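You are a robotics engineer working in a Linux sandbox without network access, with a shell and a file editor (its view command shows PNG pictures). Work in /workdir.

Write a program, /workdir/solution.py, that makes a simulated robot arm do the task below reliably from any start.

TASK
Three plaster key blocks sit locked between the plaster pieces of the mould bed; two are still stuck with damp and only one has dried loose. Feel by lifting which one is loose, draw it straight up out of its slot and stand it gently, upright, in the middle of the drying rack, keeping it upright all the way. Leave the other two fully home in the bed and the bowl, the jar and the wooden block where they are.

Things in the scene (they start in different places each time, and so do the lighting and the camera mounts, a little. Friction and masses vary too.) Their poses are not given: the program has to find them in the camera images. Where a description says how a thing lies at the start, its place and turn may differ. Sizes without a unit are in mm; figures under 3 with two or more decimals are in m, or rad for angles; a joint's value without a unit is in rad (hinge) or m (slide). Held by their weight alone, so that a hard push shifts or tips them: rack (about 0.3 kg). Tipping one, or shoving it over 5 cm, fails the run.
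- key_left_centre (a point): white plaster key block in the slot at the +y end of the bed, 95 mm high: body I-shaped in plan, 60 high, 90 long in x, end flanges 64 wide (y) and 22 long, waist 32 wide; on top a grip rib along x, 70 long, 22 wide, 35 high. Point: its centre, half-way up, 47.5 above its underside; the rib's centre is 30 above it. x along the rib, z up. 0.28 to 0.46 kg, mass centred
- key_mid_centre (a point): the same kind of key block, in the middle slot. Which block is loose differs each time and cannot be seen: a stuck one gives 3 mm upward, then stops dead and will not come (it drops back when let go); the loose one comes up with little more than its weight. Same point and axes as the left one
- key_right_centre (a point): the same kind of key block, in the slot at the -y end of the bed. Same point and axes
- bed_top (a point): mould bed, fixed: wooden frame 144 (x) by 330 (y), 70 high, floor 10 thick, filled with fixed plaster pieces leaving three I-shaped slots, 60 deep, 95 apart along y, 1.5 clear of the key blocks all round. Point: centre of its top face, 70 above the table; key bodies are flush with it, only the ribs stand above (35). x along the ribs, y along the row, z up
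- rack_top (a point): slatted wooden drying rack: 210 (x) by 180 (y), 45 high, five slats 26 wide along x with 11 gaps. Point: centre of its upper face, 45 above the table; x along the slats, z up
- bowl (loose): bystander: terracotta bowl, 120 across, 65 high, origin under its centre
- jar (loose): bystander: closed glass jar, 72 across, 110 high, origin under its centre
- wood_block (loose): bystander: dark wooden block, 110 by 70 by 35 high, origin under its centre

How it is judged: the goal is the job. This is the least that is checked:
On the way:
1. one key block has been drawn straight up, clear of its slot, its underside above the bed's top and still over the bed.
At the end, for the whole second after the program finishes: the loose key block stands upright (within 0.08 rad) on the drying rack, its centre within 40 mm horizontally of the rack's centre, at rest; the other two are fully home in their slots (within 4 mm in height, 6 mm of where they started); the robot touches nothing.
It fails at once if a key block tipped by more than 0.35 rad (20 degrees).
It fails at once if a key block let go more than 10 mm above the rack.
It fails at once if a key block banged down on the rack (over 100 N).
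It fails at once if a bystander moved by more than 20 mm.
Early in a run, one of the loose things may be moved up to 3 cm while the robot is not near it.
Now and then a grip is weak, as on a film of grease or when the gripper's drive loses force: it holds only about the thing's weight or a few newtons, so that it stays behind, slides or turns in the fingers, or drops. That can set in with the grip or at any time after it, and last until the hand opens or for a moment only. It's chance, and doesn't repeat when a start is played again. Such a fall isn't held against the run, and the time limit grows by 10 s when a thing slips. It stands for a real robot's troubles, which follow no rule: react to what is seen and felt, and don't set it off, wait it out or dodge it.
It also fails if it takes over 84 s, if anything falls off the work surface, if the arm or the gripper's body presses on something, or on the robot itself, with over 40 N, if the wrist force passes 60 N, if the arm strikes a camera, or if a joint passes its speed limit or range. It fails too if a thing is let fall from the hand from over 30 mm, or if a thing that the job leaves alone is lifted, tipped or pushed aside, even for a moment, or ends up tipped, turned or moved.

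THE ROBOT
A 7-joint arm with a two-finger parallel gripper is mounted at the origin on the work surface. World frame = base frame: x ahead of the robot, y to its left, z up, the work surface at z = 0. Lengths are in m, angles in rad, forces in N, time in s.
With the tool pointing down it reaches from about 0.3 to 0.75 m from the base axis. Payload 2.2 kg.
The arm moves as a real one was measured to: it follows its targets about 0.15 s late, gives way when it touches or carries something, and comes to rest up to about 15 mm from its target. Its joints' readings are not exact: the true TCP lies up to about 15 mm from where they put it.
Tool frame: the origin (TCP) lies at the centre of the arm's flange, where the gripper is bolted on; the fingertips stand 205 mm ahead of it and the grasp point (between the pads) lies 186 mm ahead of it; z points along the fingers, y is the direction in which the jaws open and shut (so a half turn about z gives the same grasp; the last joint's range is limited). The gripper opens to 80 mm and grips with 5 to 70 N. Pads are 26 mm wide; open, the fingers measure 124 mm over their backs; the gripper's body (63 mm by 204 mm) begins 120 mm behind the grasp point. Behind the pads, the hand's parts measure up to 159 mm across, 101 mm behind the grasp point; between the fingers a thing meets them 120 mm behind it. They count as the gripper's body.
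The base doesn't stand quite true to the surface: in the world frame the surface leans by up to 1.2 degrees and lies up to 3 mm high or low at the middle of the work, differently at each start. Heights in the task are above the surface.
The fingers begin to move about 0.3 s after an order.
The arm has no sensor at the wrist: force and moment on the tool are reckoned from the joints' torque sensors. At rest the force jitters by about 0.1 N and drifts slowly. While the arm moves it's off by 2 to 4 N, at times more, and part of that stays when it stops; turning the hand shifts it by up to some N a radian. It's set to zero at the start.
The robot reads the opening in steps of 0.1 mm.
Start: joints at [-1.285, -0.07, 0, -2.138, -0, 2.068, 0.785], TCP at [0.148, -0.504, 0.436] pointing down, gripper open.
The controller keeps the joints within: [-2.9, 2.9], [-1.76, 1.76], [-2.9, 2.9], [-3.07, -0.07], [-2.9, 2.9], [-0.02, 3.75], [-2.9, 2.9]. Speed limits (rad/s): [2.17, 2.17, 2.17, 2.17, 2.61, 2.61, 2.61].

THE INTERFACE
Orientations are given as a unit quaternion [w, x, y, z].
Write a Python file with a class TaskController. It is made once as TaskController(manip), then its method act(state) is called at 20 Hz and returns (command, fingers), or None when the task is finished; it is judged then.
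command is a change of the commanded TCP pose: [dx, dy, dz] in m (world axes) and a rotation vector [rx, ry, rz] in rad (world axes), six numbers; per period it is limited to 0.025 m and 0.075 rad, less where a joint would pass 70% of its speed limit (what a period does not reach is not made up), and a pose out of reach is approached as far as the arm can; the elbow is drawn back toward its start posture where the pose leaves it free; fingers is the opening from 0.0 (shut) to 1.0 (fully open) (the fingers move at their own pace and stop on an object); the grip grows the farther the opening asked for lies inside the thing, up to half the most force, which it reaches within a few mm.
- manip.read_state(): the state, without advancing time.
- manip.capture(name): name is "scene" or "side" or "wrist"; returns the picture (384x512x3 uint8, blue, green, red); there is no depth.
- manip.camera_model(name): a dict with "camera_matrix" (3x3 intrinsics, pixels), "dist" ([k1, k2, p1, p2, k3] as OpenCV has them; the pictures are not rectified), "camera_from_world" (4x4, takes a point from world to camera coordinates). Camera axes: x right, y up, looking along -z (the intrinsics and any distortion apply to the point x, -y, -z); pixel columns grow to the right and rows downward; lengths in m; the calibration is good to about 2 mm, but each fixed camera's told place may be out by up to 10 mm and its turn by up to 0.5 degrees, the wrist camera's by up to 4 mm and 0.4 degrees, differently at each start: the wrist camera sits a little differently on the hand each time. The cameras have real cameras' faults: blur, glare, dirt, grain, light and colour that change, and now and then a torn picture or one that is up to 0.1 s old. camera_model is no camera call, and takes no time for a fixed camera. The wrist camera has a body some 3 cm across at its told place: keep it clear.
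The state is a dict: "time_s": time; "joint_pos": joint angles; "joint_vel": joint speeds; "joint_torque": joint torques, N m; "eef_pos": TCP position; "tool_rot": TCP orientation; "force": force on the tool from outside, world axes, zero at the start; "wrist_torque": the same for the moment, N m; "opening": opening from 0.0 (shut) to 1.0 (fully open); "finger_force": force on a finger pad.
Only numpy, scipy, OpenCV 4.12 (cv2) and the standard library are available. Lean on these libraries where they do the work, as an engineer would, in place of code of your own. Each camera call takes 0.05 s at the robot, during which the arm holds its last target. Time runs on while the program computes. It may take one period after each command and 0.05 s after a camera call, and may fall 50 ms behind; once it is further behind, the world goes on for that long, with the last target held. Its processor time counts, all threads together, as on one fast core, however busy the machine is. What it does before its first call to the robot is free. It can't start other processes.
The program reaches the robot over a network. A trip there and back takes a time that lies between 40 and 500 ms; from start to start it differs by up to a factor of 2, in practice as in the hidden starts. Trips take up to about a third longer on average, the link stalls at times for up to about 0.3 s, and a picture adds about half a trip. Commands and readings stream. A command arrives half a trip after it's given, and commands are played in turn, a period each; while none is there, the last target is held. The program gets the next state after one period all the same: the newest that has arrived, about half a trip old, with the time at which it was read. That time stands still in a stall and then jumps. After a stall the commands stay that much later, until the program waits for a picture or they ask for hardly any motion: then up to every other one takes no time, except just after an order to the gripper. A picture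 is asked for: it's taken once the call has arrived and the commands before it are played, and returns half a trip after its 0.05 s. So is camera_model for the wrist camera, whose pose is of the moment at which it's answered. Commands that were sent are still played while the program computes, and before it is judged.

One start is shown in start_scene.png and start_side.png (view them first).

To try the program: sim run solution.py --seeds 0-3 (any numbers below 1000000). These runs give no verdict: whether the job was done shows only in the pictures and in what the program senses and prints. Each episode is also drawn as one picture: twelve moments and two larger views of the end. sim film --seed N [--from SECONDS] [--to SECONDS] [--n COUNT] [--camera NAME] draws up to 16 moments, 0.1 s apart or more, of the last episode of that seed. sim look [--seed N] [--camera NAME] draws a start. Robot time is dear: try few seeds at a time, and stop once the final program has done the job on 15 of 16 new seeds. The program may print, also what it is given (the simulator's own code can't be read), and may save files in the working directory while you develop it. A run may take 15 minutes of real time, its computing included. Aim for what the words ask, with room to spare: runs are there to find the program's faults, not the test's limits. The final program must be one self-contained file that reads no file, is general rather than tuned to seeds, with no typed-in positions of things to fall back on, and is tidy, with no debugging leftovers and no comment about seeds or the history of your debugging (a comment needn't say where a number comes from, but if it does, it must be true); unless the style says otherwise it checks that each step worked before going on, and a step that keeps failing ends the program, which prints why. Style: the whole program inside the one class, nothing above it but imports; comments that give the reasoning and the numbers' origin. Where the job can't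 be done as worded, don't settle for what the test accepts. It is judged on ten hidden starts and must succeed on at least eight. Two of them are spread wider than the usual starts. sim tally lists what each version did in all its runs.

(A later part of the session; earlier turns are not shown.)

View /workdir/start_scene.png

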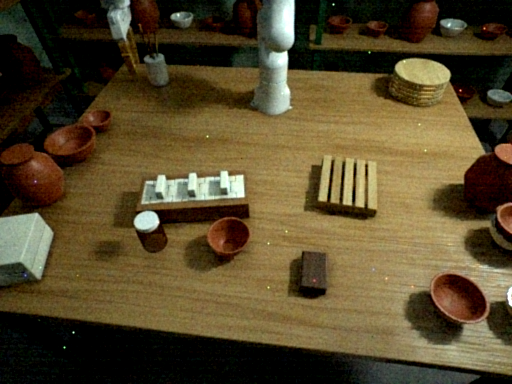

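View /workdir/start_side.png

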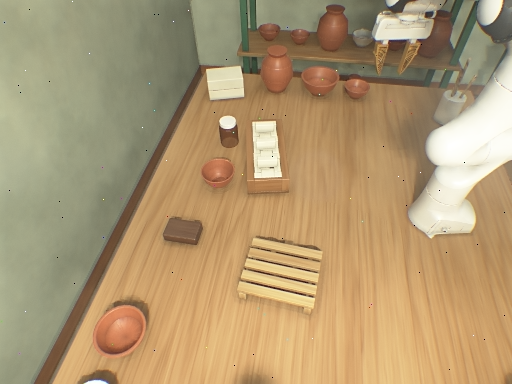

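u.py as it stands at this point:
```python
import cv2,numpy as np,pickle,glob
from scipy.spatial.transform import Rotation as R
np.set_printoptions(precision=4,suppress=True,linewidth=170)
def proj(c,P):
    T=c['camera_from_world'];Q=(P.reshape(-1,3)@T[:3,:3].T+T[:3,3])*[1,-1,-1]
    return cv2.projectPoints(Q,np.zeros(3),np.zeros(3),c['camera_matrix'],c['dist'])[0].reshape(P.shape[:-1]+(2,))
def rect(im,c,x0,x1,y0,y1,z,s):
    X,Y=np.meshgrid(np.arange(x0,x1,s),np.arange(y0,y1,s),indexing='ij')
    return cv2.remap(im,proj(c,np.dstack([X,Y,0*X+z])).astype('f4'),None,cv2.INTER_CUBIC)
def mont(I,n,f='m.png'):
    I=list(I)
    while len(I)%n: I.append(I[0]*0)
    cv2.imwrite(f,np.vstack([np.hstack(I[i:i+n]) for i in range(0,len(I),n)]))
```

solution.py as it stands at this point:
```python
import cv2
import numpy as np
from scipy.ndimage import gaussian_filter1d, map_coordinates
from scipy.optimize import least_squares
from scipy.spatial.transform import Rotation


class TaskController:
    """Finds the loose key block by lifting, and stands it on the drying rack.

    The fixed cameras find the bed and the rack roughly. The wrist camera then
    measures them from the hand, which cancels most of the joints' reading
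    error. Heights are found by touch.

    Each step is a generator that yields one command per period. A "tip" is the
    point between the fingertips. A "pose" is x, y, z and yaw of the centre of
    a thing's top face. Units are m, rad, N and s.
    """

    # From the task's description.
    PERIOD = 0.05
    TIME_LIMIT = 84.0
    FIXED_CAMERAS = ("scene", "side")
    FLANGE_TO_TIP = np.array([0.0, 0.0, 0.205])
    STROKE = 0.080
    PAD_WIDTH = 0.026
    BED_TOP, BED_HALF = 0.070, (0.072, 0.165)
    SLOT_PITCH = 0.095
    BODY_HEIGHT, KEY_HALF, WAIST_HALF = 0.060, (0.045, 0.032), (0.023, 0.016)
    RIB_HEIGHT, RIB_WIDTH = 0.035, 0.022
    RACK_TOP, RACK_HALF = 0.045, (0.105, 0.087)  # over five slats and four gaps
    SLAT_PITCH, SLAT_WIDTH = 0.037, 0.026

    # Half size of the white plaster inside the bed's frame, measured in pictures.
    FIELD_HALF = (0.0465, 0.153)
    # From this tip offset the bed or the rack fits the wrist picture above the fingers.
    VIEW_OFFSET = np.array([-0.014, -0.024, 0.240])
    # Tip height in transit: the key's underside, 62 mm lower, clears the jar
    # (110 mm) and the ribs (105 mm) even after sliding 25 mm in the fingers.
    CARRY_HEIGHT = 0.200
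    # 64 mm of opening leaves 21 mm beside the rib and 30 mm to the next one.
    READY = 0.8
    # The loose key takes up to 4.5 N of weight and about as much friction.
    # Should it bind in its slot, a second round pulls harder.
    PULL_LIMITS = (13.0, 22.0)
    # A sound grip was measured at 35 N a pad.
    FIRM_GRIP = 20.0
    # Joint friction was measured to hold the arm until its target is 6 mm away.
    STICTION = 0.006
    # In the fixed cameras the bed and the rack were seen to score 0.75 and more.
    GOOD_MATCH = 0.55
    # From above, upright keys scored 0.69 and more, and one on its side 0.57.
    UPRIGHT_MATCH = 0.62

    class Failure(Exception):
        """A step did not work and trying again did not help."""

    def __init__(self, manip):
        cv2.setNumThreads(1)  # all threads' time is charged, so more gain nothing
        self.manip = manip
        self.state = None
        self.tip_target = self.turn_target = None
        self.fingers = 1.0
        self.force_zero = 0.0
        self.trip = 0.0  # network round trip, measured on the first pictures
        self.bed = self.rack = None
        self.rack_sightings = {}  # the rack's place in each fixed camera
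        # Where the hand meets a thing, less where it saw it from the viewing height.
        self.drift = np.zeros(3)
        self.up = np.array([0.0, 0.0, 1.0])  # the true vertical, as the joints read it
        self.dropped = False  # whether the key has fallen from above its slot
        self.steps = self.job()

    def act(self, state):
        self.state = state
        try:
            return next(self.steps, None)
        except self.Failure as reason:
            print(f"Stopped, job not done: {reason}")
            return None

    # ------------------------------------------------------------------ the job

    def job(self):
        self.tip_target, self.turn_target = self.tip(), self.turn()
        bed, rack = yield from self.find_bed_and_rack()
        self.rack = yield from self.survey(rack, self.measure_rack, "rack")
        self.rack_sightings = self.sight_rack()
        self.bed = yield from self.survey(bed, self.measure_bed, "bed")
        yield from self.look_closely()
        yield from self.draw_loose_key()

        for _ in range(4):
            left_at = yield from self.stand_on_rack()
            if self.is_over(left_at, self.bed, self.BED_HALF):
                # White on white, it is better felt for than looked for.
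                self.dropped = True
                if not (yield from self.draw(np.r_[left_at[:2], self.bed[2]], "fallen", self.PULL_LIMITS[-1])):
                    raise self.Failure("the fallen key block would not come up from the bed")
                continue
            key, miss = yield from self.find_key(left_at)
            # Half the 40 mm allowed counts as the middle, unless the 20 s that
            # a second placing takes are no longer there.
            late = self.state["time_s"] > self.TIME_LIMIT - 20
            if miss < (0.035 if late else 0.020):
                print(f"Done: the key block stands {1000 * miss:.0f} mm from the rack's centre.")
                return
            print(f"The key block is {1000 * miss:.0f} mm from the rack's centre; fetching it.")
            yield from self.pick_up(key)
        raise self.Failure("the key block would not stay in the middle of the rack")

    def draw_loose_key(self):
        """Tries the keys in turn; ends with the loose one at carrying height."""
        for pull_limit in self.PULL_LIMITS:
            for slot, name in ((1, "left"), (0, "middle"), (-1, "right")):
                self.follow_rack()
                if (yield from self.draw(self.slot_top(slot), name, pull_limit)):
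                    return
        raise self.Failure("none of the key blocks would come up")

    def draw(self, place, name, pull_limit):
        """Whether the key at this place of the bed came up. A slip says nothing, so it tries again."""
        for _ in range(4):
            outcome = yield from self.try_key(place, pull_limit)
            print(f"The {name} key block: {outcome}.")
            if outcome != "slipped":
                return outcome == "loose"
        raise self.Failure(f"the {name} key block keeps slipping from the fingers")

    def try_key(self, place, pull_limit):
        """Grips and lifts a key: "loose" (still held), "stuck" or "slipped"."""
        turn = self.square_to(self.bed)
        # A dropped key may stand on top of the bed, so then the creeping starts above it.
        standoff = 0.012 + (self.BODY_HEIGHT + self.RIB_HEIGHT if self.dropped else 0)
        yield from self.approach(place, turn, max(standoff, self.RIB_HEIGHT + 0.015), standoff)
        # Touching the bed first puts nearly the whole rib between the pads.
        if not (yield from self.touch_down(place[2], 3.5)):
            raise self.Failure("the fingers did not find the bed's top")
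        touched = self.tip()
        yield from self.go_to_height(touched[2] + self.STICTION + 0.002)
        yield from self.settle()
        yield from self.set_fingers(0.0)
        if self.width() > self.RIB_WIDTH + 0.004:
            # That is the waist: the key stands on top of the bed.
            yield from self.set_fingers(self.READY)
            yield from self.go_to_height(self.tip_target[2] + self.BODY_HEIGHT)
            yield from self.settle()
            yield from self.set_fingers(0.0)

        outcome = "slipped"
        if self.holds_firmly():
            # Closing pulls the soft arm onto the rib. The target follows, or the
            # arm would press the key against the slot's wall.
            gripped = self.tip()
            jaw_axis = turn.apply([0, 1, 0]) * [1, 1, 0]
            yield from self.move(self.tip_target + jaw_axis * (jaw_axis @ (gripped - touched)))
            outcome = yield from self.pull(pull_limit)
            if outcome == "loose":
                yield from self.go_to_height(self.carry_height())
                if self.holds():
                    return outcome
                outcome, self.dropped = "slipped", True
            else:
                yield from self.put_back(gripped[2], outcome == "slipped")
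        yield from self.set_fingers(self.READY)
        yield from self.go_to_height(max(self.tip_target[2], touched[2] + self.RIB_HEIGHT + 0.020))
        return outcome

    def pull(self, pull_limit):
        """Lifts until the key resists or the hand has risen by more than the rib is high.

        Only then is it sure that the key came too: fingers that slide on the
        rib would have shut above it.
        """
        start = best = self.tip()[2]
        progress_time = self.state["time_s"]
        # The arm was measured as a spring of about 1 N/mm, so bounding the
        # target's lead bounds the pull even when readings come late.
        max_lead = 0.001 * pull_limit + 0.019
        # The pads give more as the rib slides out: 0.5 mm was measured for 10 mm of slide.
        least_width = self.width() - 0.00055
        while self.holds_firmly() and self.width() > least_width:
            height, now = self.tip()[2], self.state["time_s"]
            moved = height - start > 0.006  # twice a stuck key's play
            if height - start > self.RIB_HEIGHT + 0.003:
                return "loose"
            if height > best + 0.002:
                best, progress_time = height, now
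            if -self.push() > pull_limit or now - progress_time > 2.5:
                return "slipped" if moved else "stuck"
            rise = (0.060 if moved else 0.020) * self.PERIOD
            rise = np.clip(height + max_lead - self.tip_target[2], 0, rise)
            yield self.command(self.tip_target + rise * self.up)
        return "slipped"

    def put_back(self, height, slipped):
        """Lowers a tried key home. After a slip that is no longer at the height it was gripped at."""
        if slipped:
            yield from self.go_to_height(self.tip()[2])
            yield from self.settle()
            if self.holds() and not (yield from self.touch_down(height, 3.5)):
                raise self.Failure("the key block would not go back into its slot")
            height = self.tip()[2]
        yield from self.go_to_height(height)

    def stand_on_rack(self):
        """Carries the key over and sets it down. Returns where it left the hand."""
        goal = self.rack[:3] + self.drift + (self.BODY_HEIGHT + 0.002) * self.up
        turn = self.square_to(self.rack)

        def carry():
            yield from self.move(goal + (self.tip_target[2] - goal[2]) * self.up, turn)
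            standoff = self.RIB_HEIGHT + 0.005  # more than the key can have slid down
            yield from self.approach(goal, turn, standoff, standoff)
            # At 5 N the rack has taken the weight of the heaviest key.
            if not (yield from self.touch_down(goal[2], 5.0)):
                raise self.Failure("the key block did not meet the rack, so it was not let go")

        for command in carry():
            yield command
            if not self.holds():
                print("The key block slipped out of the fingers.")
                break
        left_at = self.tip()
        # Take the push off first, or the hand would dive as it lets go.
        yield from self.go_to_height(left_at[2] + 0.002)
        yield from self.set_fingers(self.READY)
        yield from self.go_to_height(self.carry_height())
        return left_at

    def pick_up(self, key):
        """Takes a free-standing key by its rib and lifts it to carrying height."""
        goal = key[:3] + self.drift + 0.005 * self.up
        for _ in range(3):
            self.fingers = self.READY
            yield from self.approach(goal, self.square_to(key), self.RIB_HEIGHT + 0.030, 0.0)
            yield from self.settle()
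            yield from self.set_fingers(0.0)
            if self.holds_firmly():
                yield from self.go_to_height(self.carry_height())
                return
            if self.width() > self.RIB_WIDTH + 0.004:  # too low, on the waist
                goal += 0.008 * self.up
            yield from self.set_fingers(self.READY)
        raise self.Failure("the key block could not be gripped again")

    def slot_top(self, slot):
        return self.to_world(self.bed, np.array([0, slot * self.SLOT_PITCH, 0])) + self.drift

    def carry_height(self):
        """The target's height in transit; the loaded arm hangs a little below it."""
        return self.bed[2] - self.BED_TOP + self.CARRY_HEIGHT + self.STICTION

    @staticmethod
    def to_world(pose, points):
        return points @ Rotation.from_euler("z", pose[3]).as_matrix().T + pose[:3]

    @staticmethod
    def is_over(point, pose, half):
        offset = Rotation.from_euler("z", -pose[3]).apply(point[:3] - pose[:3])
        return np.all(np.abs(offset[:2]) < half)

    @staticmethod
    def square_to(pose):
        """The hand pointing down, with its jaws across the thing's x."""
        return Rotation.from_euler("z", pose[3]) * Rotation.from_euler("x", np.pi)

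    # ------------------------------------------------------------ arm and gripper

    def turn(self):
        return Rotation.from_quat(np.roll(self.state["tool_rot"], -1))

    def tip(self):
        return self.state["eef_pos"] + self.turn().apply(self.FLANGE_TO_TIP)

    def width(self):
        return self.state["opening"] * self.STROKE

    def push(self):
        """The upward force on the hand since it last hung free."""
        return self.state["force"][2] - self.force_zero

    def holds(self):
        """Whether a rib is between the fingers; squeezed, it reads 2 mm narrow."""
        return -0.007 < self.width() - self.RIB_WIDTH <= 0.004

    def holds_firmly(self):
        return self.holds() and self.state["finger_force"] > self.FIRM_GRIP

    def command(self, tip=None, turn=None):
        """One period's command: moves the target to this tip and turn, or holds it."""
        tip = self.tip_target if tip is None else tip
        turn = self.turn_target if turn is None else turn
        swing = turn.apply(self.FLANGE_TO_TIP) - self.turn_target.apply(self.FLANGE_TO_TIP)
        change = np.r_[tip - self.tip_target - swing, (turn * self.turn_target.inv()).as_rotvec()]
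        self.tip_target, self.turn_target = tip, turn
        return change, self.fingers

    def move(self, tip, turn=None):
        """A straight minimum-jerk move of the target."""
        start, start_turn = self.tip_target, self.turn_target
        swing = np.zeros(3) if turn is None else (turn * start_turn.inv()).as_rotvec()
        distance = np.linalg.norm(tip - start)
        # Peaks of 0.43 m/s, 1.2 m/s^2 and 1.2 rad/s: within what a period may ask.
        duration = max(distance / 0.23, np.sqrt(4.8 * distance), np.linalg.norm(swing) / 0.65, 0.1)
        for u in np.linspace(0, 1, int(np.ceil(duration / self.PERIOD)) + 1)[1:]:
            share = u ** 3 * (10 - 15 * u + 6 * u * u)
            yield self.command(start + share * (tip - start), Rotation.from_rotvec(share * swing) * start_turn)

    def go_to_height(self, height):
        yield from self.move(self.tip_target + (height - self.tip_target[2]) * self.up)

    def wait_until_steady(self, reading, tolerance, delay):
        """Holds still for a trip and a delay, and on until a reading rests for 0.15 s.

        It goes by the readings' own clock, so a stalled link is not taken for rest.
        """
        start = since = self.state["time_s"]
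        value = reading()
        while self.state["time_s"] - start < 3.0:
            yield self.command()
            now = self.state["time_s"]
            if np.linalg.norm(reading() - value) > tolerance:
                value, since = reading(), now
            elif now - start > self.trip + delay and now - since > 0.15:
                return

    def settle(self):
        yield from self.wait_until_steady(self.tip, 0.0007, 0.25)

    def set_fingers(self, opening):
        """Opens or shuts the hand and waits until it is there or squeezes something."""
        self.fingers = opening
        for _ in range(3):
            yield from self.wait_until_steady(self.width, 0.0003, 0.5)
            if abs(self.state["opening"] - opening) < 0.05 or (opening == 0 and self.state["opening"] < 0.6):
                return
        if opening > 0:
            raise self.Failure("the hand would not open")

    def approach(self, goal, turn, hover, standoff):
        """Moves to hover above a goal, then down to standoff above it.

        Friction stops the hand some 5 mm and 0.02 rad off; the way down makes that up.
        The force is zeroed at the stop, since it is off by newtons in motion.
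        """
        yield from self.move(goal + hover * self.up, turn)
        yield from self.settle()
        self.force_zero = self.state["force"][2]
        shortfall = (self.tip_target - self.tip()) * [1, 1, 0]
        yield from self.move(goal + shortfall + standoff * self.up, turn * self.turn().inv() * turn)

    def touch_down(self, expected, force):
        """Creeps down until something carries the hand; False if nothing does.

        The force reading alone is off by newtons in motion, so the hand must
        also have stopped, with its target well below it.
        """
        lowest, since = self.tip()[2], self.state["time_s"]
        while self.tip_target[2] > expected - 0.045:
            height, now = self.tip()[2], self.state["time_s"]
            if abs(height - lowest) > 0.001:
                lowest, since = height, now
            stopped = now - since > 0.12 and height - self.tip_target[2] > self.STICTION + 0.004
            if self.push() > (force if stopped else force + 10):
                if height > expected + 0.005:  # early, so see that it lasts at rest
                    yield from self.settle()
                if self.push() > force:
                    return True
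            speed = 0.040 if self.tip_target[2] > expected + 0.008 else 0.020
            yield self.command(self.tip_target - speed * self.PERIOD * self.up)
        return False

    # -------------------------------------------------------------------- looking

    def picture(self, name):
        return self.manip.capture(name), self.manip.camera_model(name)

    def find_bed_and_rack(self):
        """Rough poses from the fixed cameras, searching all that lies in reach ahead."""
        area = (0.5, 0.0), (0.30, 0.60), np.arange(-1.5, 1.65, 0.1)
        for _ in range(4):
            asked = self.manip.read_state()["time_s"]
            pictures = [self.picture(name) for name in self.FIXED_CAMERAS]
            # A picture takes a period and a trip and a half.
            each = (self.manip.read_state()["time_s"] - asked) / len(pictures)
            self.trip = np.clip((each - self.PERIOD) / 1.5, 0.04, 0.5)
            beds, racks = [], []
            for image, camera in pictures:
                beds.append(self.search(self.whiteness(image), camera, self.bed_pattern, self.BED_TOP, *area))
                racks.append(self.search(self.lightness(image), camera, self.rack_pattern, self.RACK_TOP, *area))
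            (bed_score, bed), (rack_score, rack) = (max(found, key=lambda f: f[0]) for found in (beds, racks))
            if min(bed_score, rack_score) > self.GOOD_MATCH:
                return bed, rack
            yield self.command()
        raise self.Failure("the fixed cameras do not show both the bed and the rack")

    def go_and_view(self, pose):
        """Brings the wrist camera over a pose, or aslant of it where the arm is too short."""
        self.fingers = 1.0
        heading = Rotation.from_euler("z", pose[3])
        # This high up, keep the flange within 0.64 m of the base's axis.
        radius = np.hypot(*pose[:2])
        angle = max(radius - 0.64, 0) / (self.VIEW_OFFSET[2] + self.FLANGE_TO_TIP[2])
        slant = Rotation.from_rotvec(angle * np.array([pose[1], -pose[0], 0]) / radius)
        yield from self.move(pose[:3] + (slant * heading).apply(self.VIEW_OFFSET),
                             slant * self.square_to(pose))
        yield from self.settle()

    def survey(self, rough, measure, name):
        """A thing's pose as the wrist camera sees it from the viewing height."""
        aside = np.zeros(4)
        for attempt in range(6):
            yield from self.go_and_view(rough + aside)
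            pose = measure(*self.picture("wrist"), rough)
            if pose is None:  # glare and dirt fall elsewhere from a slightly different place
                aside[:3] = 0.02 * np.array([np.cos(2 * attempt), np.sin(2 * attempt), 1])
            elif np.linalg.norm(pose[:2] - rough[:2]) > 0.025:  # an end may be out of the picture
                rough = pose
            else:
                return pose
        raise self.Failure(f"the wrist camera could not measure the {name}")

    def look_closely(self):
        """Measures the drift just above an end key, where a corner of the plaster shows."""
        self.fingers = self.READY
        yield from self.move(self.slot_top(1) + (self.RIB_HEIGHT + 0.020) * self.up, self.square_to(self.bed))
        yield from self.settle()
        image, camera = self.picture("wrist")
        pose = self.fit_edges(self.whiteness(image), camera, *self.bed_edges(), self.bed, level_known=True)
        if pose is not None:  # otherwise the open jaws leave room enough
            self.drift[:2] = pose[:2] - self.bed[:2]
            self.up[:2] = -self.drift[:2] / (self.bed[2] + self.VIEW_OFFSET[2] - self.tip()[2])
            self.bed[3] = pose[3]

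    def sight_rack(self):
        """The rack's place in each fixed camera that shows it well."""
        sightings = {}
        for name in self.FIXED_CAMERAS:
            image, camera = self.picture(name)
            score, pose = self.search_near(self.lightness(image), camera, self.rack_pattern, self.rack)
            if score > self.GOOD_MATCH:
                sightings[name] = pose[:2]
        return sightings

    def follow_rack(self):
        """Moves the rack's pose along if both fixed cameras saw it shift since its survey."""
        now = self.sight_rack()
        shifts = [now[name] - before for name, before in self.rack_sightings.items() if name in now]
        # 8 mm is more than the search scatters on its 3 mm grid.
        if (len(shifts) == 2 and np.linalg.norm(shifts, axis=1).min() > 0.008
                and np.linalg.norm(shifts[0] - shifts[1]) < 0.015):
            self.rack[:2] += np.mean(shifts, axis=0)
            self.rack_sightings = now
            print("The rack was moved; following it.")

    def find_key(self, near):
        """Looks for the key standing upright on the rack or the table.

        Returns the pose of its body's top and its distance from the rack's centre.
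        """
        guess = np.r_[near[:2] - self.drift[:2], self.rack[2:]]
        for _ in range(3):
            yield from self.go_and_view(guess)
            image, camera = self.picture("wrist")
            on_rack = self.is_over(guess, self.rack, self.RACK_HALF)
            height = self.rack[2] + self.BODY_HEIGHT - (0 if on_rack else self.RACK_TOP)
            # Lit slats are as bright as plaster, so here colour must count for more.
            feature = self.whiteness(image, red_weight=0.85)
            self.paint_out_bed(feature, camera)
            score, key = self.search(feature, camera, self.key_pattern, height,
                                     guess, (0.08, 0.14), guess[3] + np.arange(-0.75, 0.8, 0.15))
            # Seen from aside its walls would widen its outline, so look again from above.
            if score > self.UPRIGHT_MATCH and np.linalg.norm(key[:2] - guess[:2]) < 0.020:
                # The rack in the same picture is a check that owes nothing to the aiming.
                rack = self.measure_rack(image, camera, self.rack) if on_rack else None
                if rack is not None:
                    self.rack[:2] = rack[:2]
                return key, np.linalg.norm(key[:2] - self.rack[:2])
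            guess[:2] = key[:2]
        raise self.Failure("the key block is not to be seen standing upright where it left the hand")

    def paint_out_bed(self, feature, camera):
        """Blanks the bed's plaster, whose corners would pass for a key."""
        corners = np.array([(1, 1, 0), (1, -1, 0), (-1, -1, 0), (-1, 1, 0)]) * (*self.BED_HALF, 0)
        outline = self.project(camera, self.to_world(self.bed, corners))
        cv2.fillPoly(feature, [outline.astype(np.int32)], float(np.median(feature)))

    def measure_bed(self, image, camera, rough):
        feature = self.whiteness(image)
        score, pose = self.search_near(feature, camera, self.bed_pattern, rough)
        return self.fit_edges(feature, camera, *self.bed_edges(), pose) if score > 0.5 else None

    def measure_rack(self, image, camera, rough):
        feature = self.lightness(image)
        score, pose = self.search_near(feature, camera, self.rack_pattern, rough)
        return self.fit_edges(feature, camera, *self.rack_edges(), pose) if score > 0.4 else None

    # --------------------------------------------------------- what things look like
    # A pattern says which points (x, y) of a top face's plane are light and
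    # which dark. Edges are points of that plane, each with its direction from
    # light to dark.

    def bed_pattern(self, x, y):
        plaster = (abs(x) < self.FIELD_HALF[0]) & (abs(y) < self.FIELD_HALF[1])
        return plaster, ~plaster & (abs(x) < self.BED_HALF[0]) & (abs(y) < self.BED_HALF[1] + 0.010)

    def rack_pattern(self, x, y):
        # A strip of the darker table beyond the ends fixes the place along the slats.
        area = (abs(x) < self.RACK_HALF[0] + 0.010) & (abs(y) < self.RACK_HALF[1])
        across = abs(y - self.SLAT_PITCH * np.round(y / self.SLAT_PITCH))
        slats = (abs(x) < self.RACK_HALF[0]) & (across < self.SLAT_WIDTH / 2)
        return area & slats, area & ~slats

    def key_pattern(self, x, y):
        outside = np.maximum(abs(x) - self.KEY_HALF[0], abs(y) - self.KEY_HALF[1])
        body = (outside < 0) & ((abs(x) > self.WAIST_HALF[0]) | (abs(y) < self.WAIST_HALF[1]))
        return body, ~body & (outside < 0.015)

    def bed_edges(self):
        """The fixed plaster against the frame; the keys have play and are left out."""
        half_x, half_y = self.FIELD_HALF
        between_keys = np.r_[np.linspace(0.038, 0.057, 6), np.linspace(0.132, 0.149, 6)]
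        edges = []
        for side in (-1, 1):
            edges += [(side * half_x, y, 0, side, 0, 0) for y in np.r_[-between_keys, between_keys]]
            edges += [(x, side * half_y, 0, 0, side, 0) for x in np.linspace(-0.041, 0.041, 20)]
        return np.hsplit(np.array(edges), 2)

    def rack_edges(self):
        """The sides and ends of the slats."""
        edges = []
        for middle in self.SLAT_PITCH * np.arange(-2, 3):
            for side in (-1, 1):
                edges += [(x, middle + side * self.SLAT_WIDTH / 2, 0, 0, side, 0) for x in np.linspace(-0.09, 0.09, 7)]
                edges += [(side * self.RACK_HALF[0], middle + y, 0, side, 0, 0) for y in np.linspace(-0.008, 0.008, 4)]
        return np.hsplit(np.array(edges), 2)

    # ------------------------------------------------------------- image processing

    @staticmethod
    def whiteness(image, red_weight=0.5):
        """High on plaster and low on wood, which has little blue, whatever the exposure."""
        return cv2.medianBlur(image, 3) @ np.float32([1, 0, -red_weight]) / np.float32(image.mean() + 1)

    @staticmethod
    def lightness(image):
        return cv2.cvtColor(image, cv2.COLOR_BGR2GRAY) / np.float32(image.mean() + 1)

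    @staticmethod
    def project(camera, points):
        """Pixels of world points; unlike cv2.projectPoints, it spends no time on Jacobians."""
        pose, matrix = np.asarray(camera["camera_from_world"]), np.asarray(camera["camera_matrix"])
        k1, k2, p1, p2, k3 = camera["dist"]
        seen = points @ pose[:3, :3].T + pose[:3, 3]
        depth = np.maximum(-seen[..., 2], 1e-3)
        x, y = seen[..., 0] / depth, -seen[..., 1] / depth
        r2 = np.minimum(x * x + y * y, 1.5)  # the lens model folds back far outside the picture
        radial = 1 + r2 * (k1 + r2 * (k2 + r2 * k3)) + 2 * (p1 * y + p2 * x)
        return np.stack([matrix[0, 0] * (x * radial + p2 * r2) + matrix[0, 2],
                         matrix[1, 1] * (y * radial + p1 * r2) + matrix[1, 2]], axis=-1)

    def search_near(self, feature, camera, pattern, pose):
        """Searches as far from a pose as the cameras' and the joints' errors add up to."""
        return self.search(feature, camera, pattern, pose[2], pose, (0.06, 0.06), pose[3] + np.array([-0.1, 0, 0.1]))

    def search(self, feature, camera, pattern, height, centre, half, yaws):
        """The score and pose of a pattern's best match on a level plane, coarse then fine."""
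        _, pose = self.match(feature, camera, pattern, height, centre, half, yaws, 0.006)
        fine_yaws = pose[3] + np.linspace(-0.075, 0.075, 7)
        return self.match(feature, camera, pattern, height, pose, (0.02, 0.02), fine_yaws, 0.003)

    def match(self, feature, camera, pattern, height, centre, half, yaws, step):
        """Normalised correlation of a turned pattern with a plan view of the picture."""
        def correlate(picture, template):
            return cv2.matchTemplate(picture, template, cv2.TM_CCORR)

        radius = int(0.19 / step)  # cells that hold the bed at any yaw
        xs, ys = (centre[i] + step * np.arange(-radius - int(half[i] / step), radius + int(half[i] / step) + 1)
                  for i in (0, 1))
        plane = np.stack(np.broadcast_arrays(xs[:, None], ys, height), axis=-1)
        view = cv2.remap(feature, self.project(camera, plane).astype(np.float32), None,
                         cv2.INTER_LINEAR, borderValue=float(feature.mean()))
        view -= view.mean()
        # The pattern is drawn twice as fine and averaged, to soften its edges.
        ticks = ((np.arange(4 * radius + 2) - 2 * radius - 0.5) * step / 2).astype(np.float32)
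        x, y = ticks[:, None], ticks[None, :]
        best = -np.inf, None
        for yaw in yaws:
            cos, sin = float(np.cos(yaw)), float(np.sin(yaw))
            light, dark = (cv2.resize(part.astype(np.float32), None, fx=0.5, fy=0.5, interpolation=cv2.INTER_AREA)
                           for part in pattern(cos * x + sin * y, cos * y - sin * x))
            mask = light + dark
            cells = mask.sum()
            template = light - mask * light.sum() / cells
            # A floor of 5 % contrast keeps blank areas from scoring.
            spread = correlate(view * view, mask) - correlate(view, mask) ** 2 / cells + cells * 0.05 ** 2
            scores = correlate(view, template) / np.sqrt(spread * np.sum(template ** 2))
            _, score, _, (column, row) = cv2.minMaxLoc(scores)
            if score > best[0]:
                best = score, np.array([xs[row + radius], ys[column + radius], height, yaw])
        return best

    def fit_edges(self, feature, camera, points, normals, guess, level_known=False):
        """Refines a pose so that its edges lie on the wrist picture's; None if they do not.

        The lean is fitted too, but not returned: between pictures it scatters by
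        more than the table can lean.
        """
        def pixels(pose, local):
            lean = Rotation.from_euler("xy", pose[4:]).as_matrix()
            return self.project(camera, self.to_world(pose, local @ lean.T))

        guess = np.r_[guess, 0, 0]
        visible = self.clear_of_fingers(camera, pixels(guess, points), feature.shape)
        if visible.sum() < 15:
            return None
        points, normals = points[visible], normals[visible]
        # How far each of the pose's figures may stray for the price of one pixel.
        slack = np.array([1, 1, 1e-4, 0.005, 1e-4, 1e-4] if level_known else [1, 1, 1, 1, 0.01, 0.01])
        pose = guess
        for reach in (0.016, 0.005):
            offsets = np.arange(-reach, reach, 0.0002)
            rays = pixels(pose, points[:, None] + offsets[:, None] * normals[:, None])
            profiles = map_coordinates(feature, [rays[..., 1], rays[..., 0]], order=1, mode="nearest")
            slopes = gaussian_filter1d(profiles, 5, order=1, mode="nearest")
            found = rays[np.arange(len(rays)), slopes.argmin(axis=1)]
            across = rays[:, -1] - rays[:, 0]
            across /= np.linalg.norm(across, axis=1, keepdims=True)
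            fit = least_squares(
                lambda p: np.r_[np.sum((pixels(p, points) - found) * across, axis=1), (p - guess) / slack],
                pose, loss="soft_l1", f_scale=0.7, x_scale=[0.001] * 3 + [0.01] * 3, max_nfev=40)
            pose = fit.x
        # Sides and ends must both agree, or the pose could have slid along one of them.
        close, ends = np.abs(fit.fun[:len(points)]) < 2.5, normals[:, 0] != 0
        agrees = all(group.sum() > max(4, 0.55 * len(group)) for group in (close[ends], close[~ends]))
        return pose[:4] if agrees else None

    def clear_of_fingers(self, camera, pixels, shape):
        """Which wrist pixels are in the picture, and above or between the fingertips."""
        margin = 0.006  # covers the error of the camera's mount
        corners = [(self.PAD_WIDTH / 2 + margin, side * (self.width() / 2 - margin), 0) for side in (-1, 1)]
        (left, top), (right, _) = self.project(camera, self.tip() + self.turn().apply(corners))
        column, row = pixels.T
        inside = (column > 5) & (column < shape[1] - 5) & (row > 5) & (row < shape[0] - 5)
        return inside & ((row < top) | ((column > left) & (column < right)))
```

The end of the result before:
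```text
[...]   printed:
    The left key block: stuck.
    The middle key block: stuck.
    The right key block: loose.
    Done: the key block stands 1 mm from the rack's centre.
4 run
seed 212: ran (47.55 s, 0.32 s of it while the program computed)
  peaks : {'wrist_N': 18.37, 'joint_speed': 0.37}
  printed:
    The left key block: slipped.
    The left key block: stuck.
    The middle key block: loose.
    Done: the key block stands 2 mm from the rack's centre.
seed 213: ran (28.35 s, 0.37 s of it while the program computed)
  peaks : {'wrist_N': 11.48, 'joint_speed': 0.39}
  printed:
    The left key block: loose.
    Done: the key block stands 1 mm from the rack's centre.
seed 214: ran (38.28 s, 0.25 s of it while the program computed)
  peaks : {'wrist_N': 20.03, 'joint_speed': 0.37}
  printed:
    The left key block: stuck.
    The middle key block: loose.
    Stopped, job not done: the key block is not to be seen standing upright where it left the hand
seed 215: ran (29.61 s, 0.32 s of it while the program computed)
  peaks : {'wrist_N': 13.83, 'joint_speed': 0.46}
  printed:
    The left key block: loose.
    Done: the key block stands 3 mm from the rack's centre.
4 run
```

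```bash
cd /workdir; cp $(ls -t pics/film_*_214.png|head -1) m2.png; python3 -c "
from u import *
I=[]
for s in range(200,216):
  im=cv2.imread(glob.glob('pics/film_*_%d.png'%s)[0])
  t=np.hstack([im[:225,:300],im[450:675,900:],cv2.resize(im[675:,:600],(300,225),interpolation=cv2.INTER_AREA)]); cv2.putText(t,str(s),(4,215),0,.7,(0,255,255),2); I.append(t)
mont(I,2)"; sim tally | tail -15
```

View /workdir/m2.png

View /workdir/m.png

```text
versions 1-2: 13 runs
version 3, exp.py: 1 runs, on seeds 2; peak wrist force 14 N, highest fall 0 mm, largest shift of a thing to be left alone 0 mm
version 4, dev.py: 4 runs, on seeds 2-5; peak wrist force 16 N, highest fall 0 mm, largest shift of a thing to be left alone 0 mm
version 5, dev.py: 6 runs, on seeds 6-11; peak wrist force 5 N, highest fall 0 mm, largest shift of a thing to be left alone 0 mm
version 6, dev.py: 1 runs, on seeds 6; peak wrist force 1 N, highest fall 0 mm, largest shift of a thing to be left alone 0 mm
version 7, dev.py: 1 runs, on seeds 6; peak wrist force 12 N, highest fall 0 mm, largest shift of a thing to be left alone 0 mm
version 8, dev.py: 2 runs, on seeds 9-10; peak wrist force 17 N, highest fall 0 mm, largest shift of a thing to be left alone 0 mm
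version 9, inj_carry.py: 1 runs, on seeds 2; peak wrist force 12 N, highest fall 59 mm, largest shift of a thing to be left alone 0 mm
version 10, inj_lift.py: 1 runs, on seeds 2; peak wrist force 12 N, highest fall 16 mm, largest shift of a thing to be left alone 0 mm
version 11, inj.py: 1 runs, on seeds 2; peak wrist force 12 N, highest fall 0 mm, largest shift of a thing to be left alone 0 mm
version 12, solution.py: 12 runs, on seeds 100-111; peak wrist force 20 N, highest fall 0 mm, largest shift of a thing to be left alone 0 mm
version 13, dev.py: 2 runs, on seeds 105,110; peak wrist force 20 N, highest fall 0 mm, largest shift of a thing to be left alone 0 mm
version 14, solution.py as it stands: 16 runs, on seeds 200-215; peak wrist force 22 N, highest fall 0 mm, largest shift of a thing to be left alone 0 mm
```

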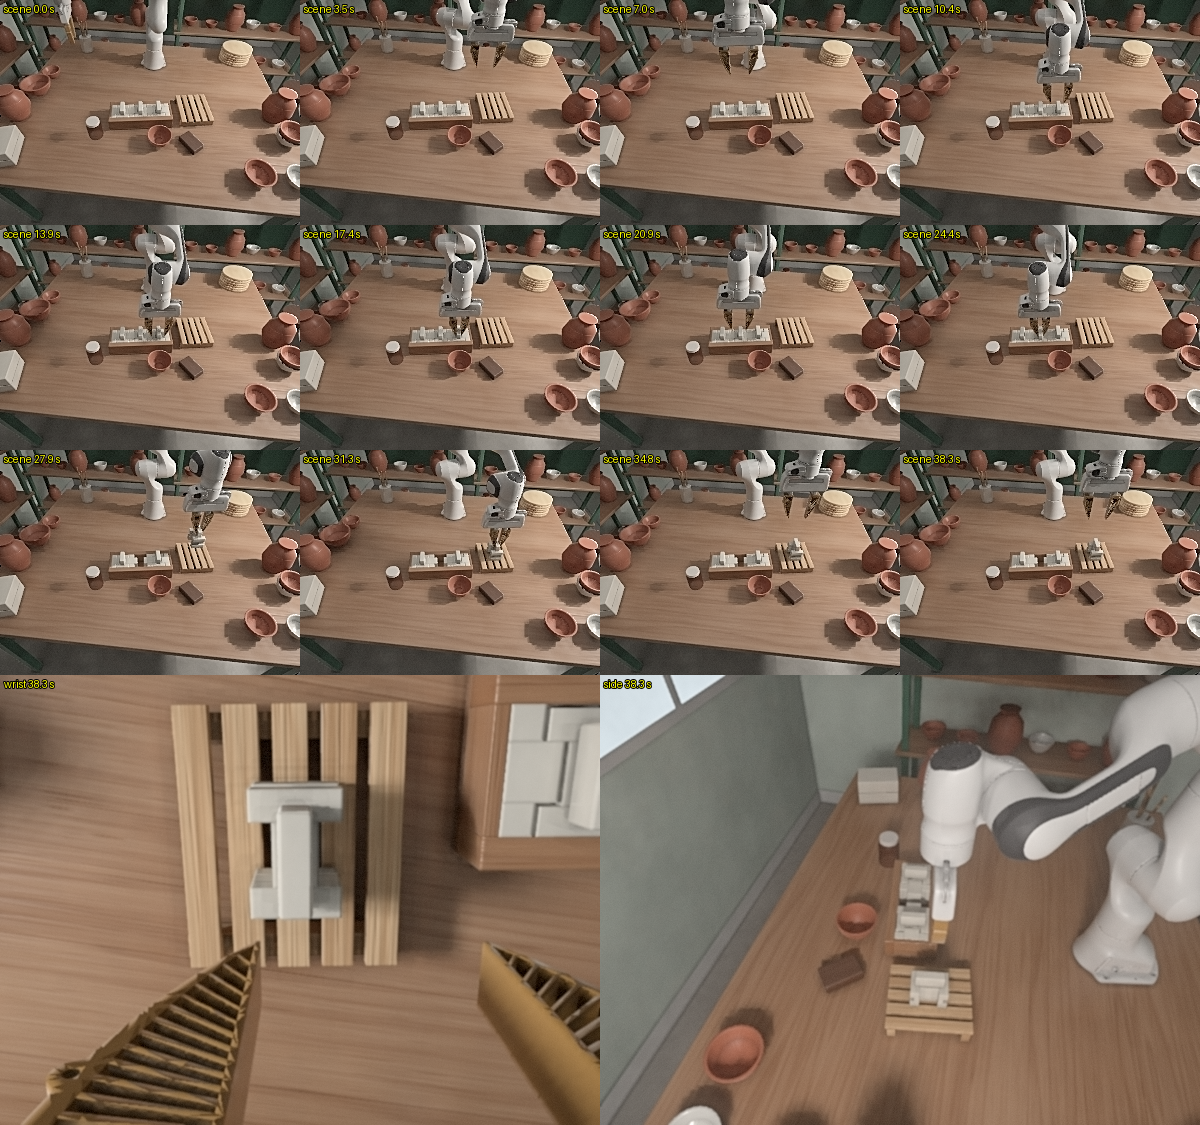

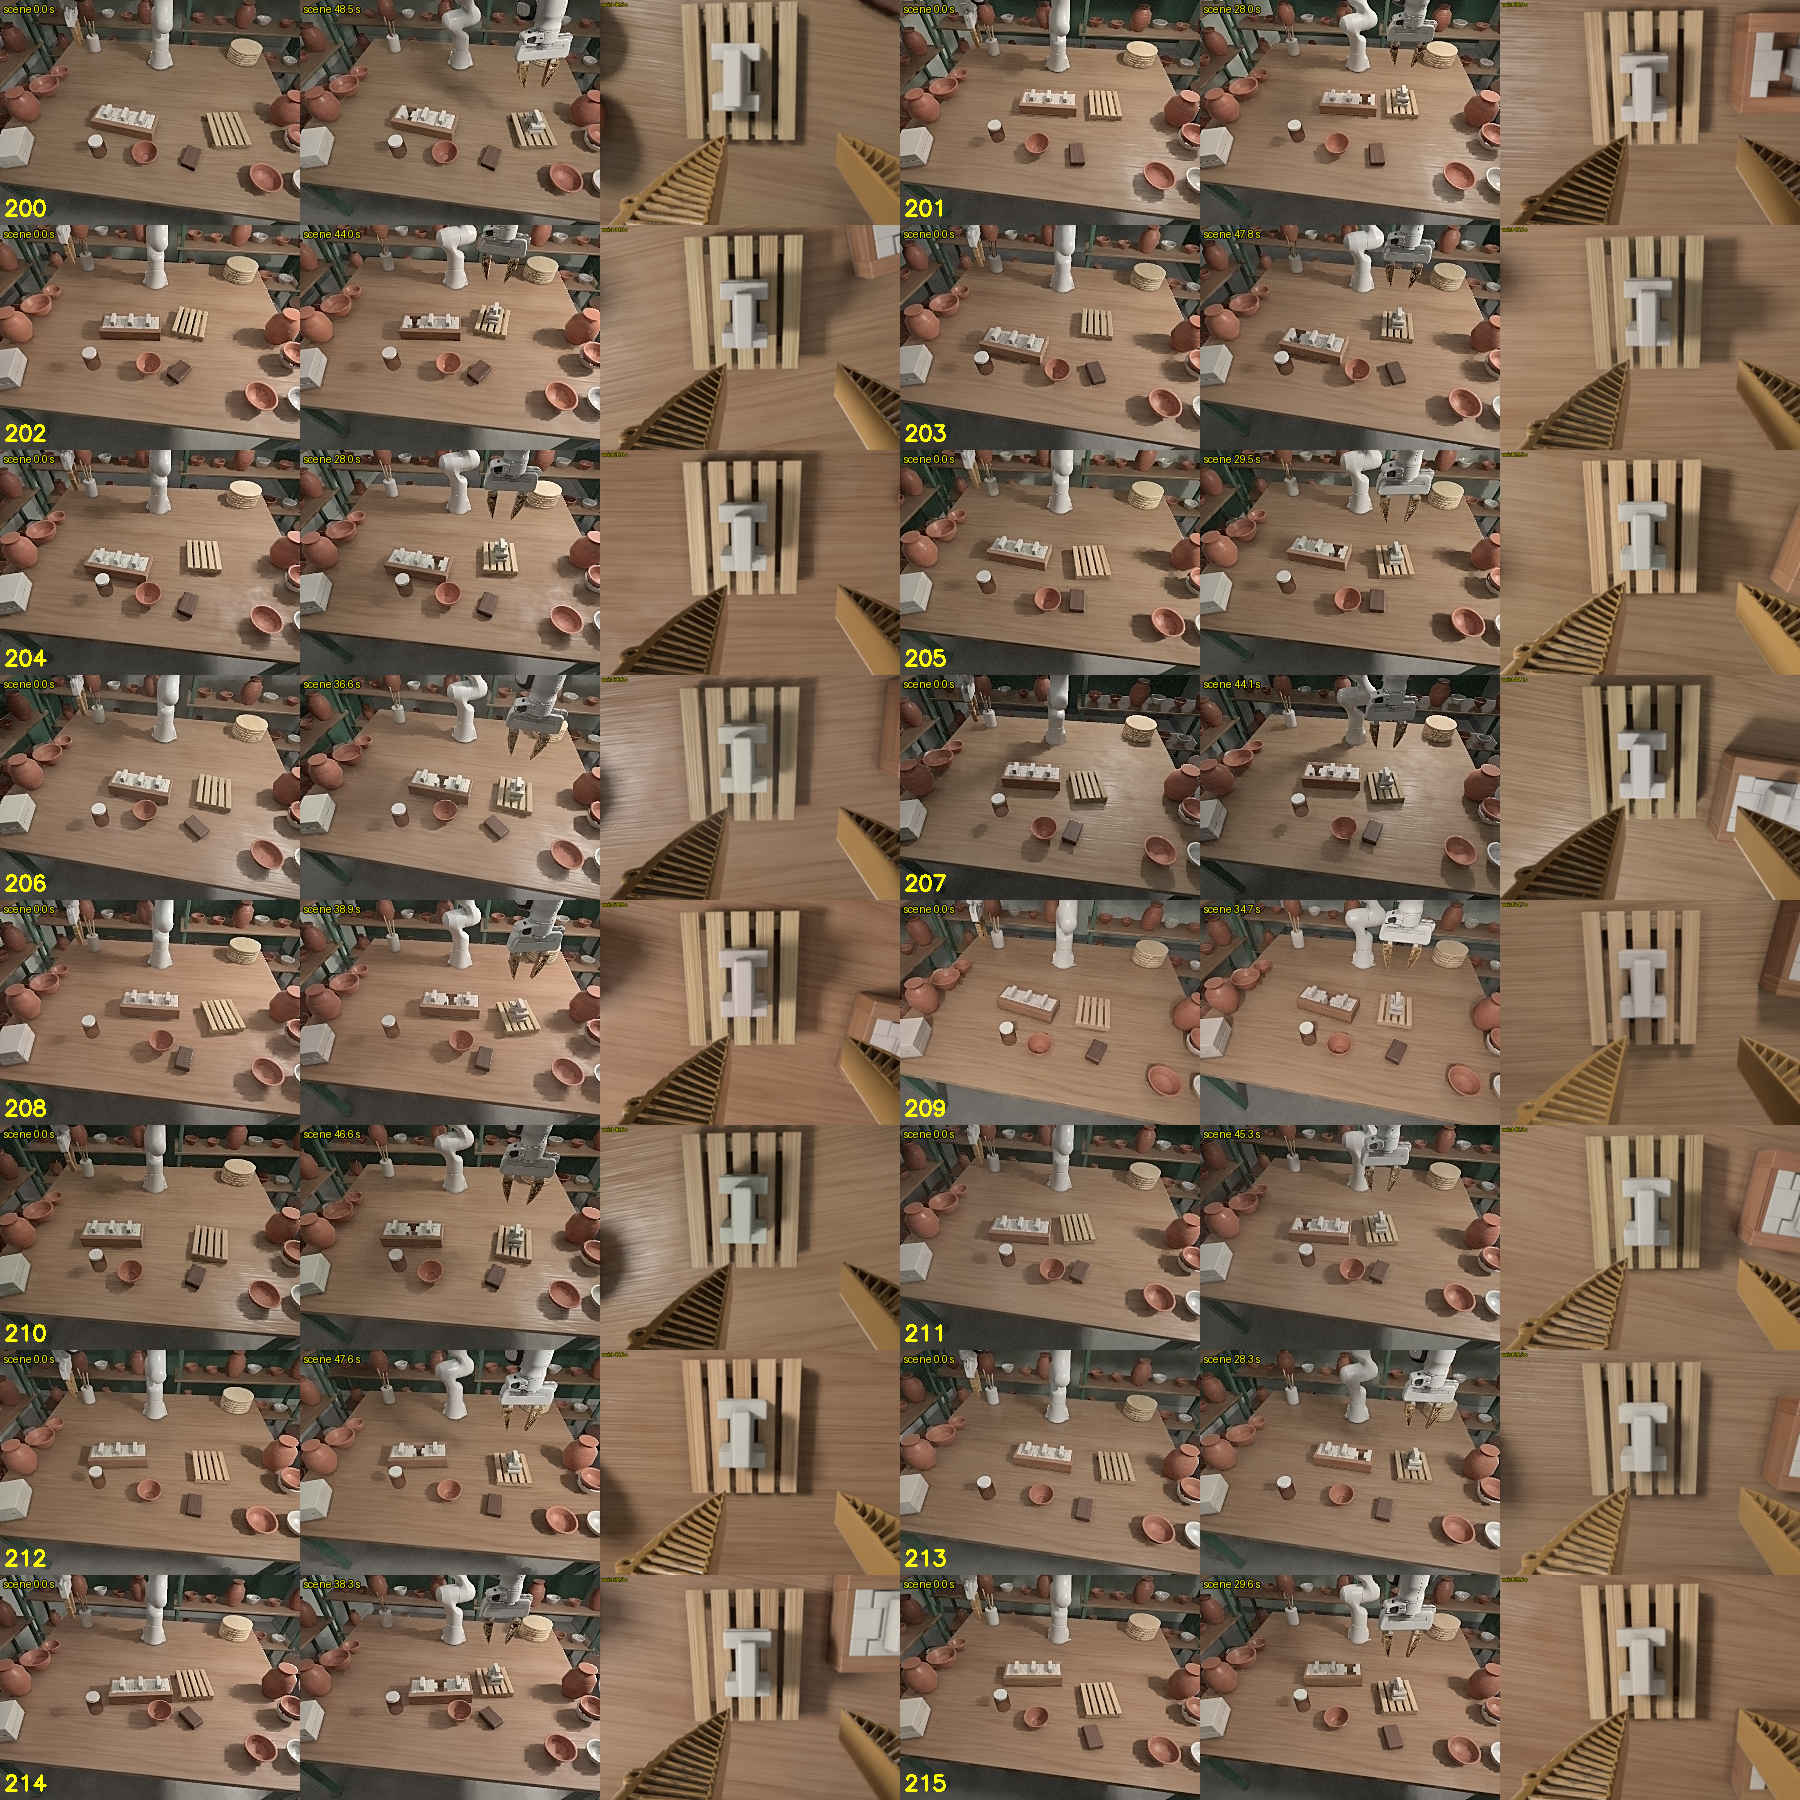

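```bash
cd /workdir; python3 - <<'E'
import ast
s=open('solution.py').read()
t=s.replace("# From above, upright keys scored 0.69 and more, and one on its side 0.57.","# Between the lowest score in a sample of upright keys (0.69) and that of one on its side (0.57).")
assert t!=s and ast.dump(ast.parse(s))==ast.dump(ast.parse(t))
open('solution.py','w').write(t); print([type(n).__name__ for n in ast.parse(t).body])
E
grep -n -i -E "seed|pickle|open\(|imwrite" solution.py; mkdir -p dev; for f in *.py *.sh *.log m*.png d; do [ $f = solution.py ] || mv $f dev/; done; rm -rf __pycache__; ls
```

```text
['Import', 'Import', 'ImportFrom', 'ImportFrom', 'ImportFrom', 'ClassDef']
dev
pics
solution.py
start_scene.png
start_side.png
```

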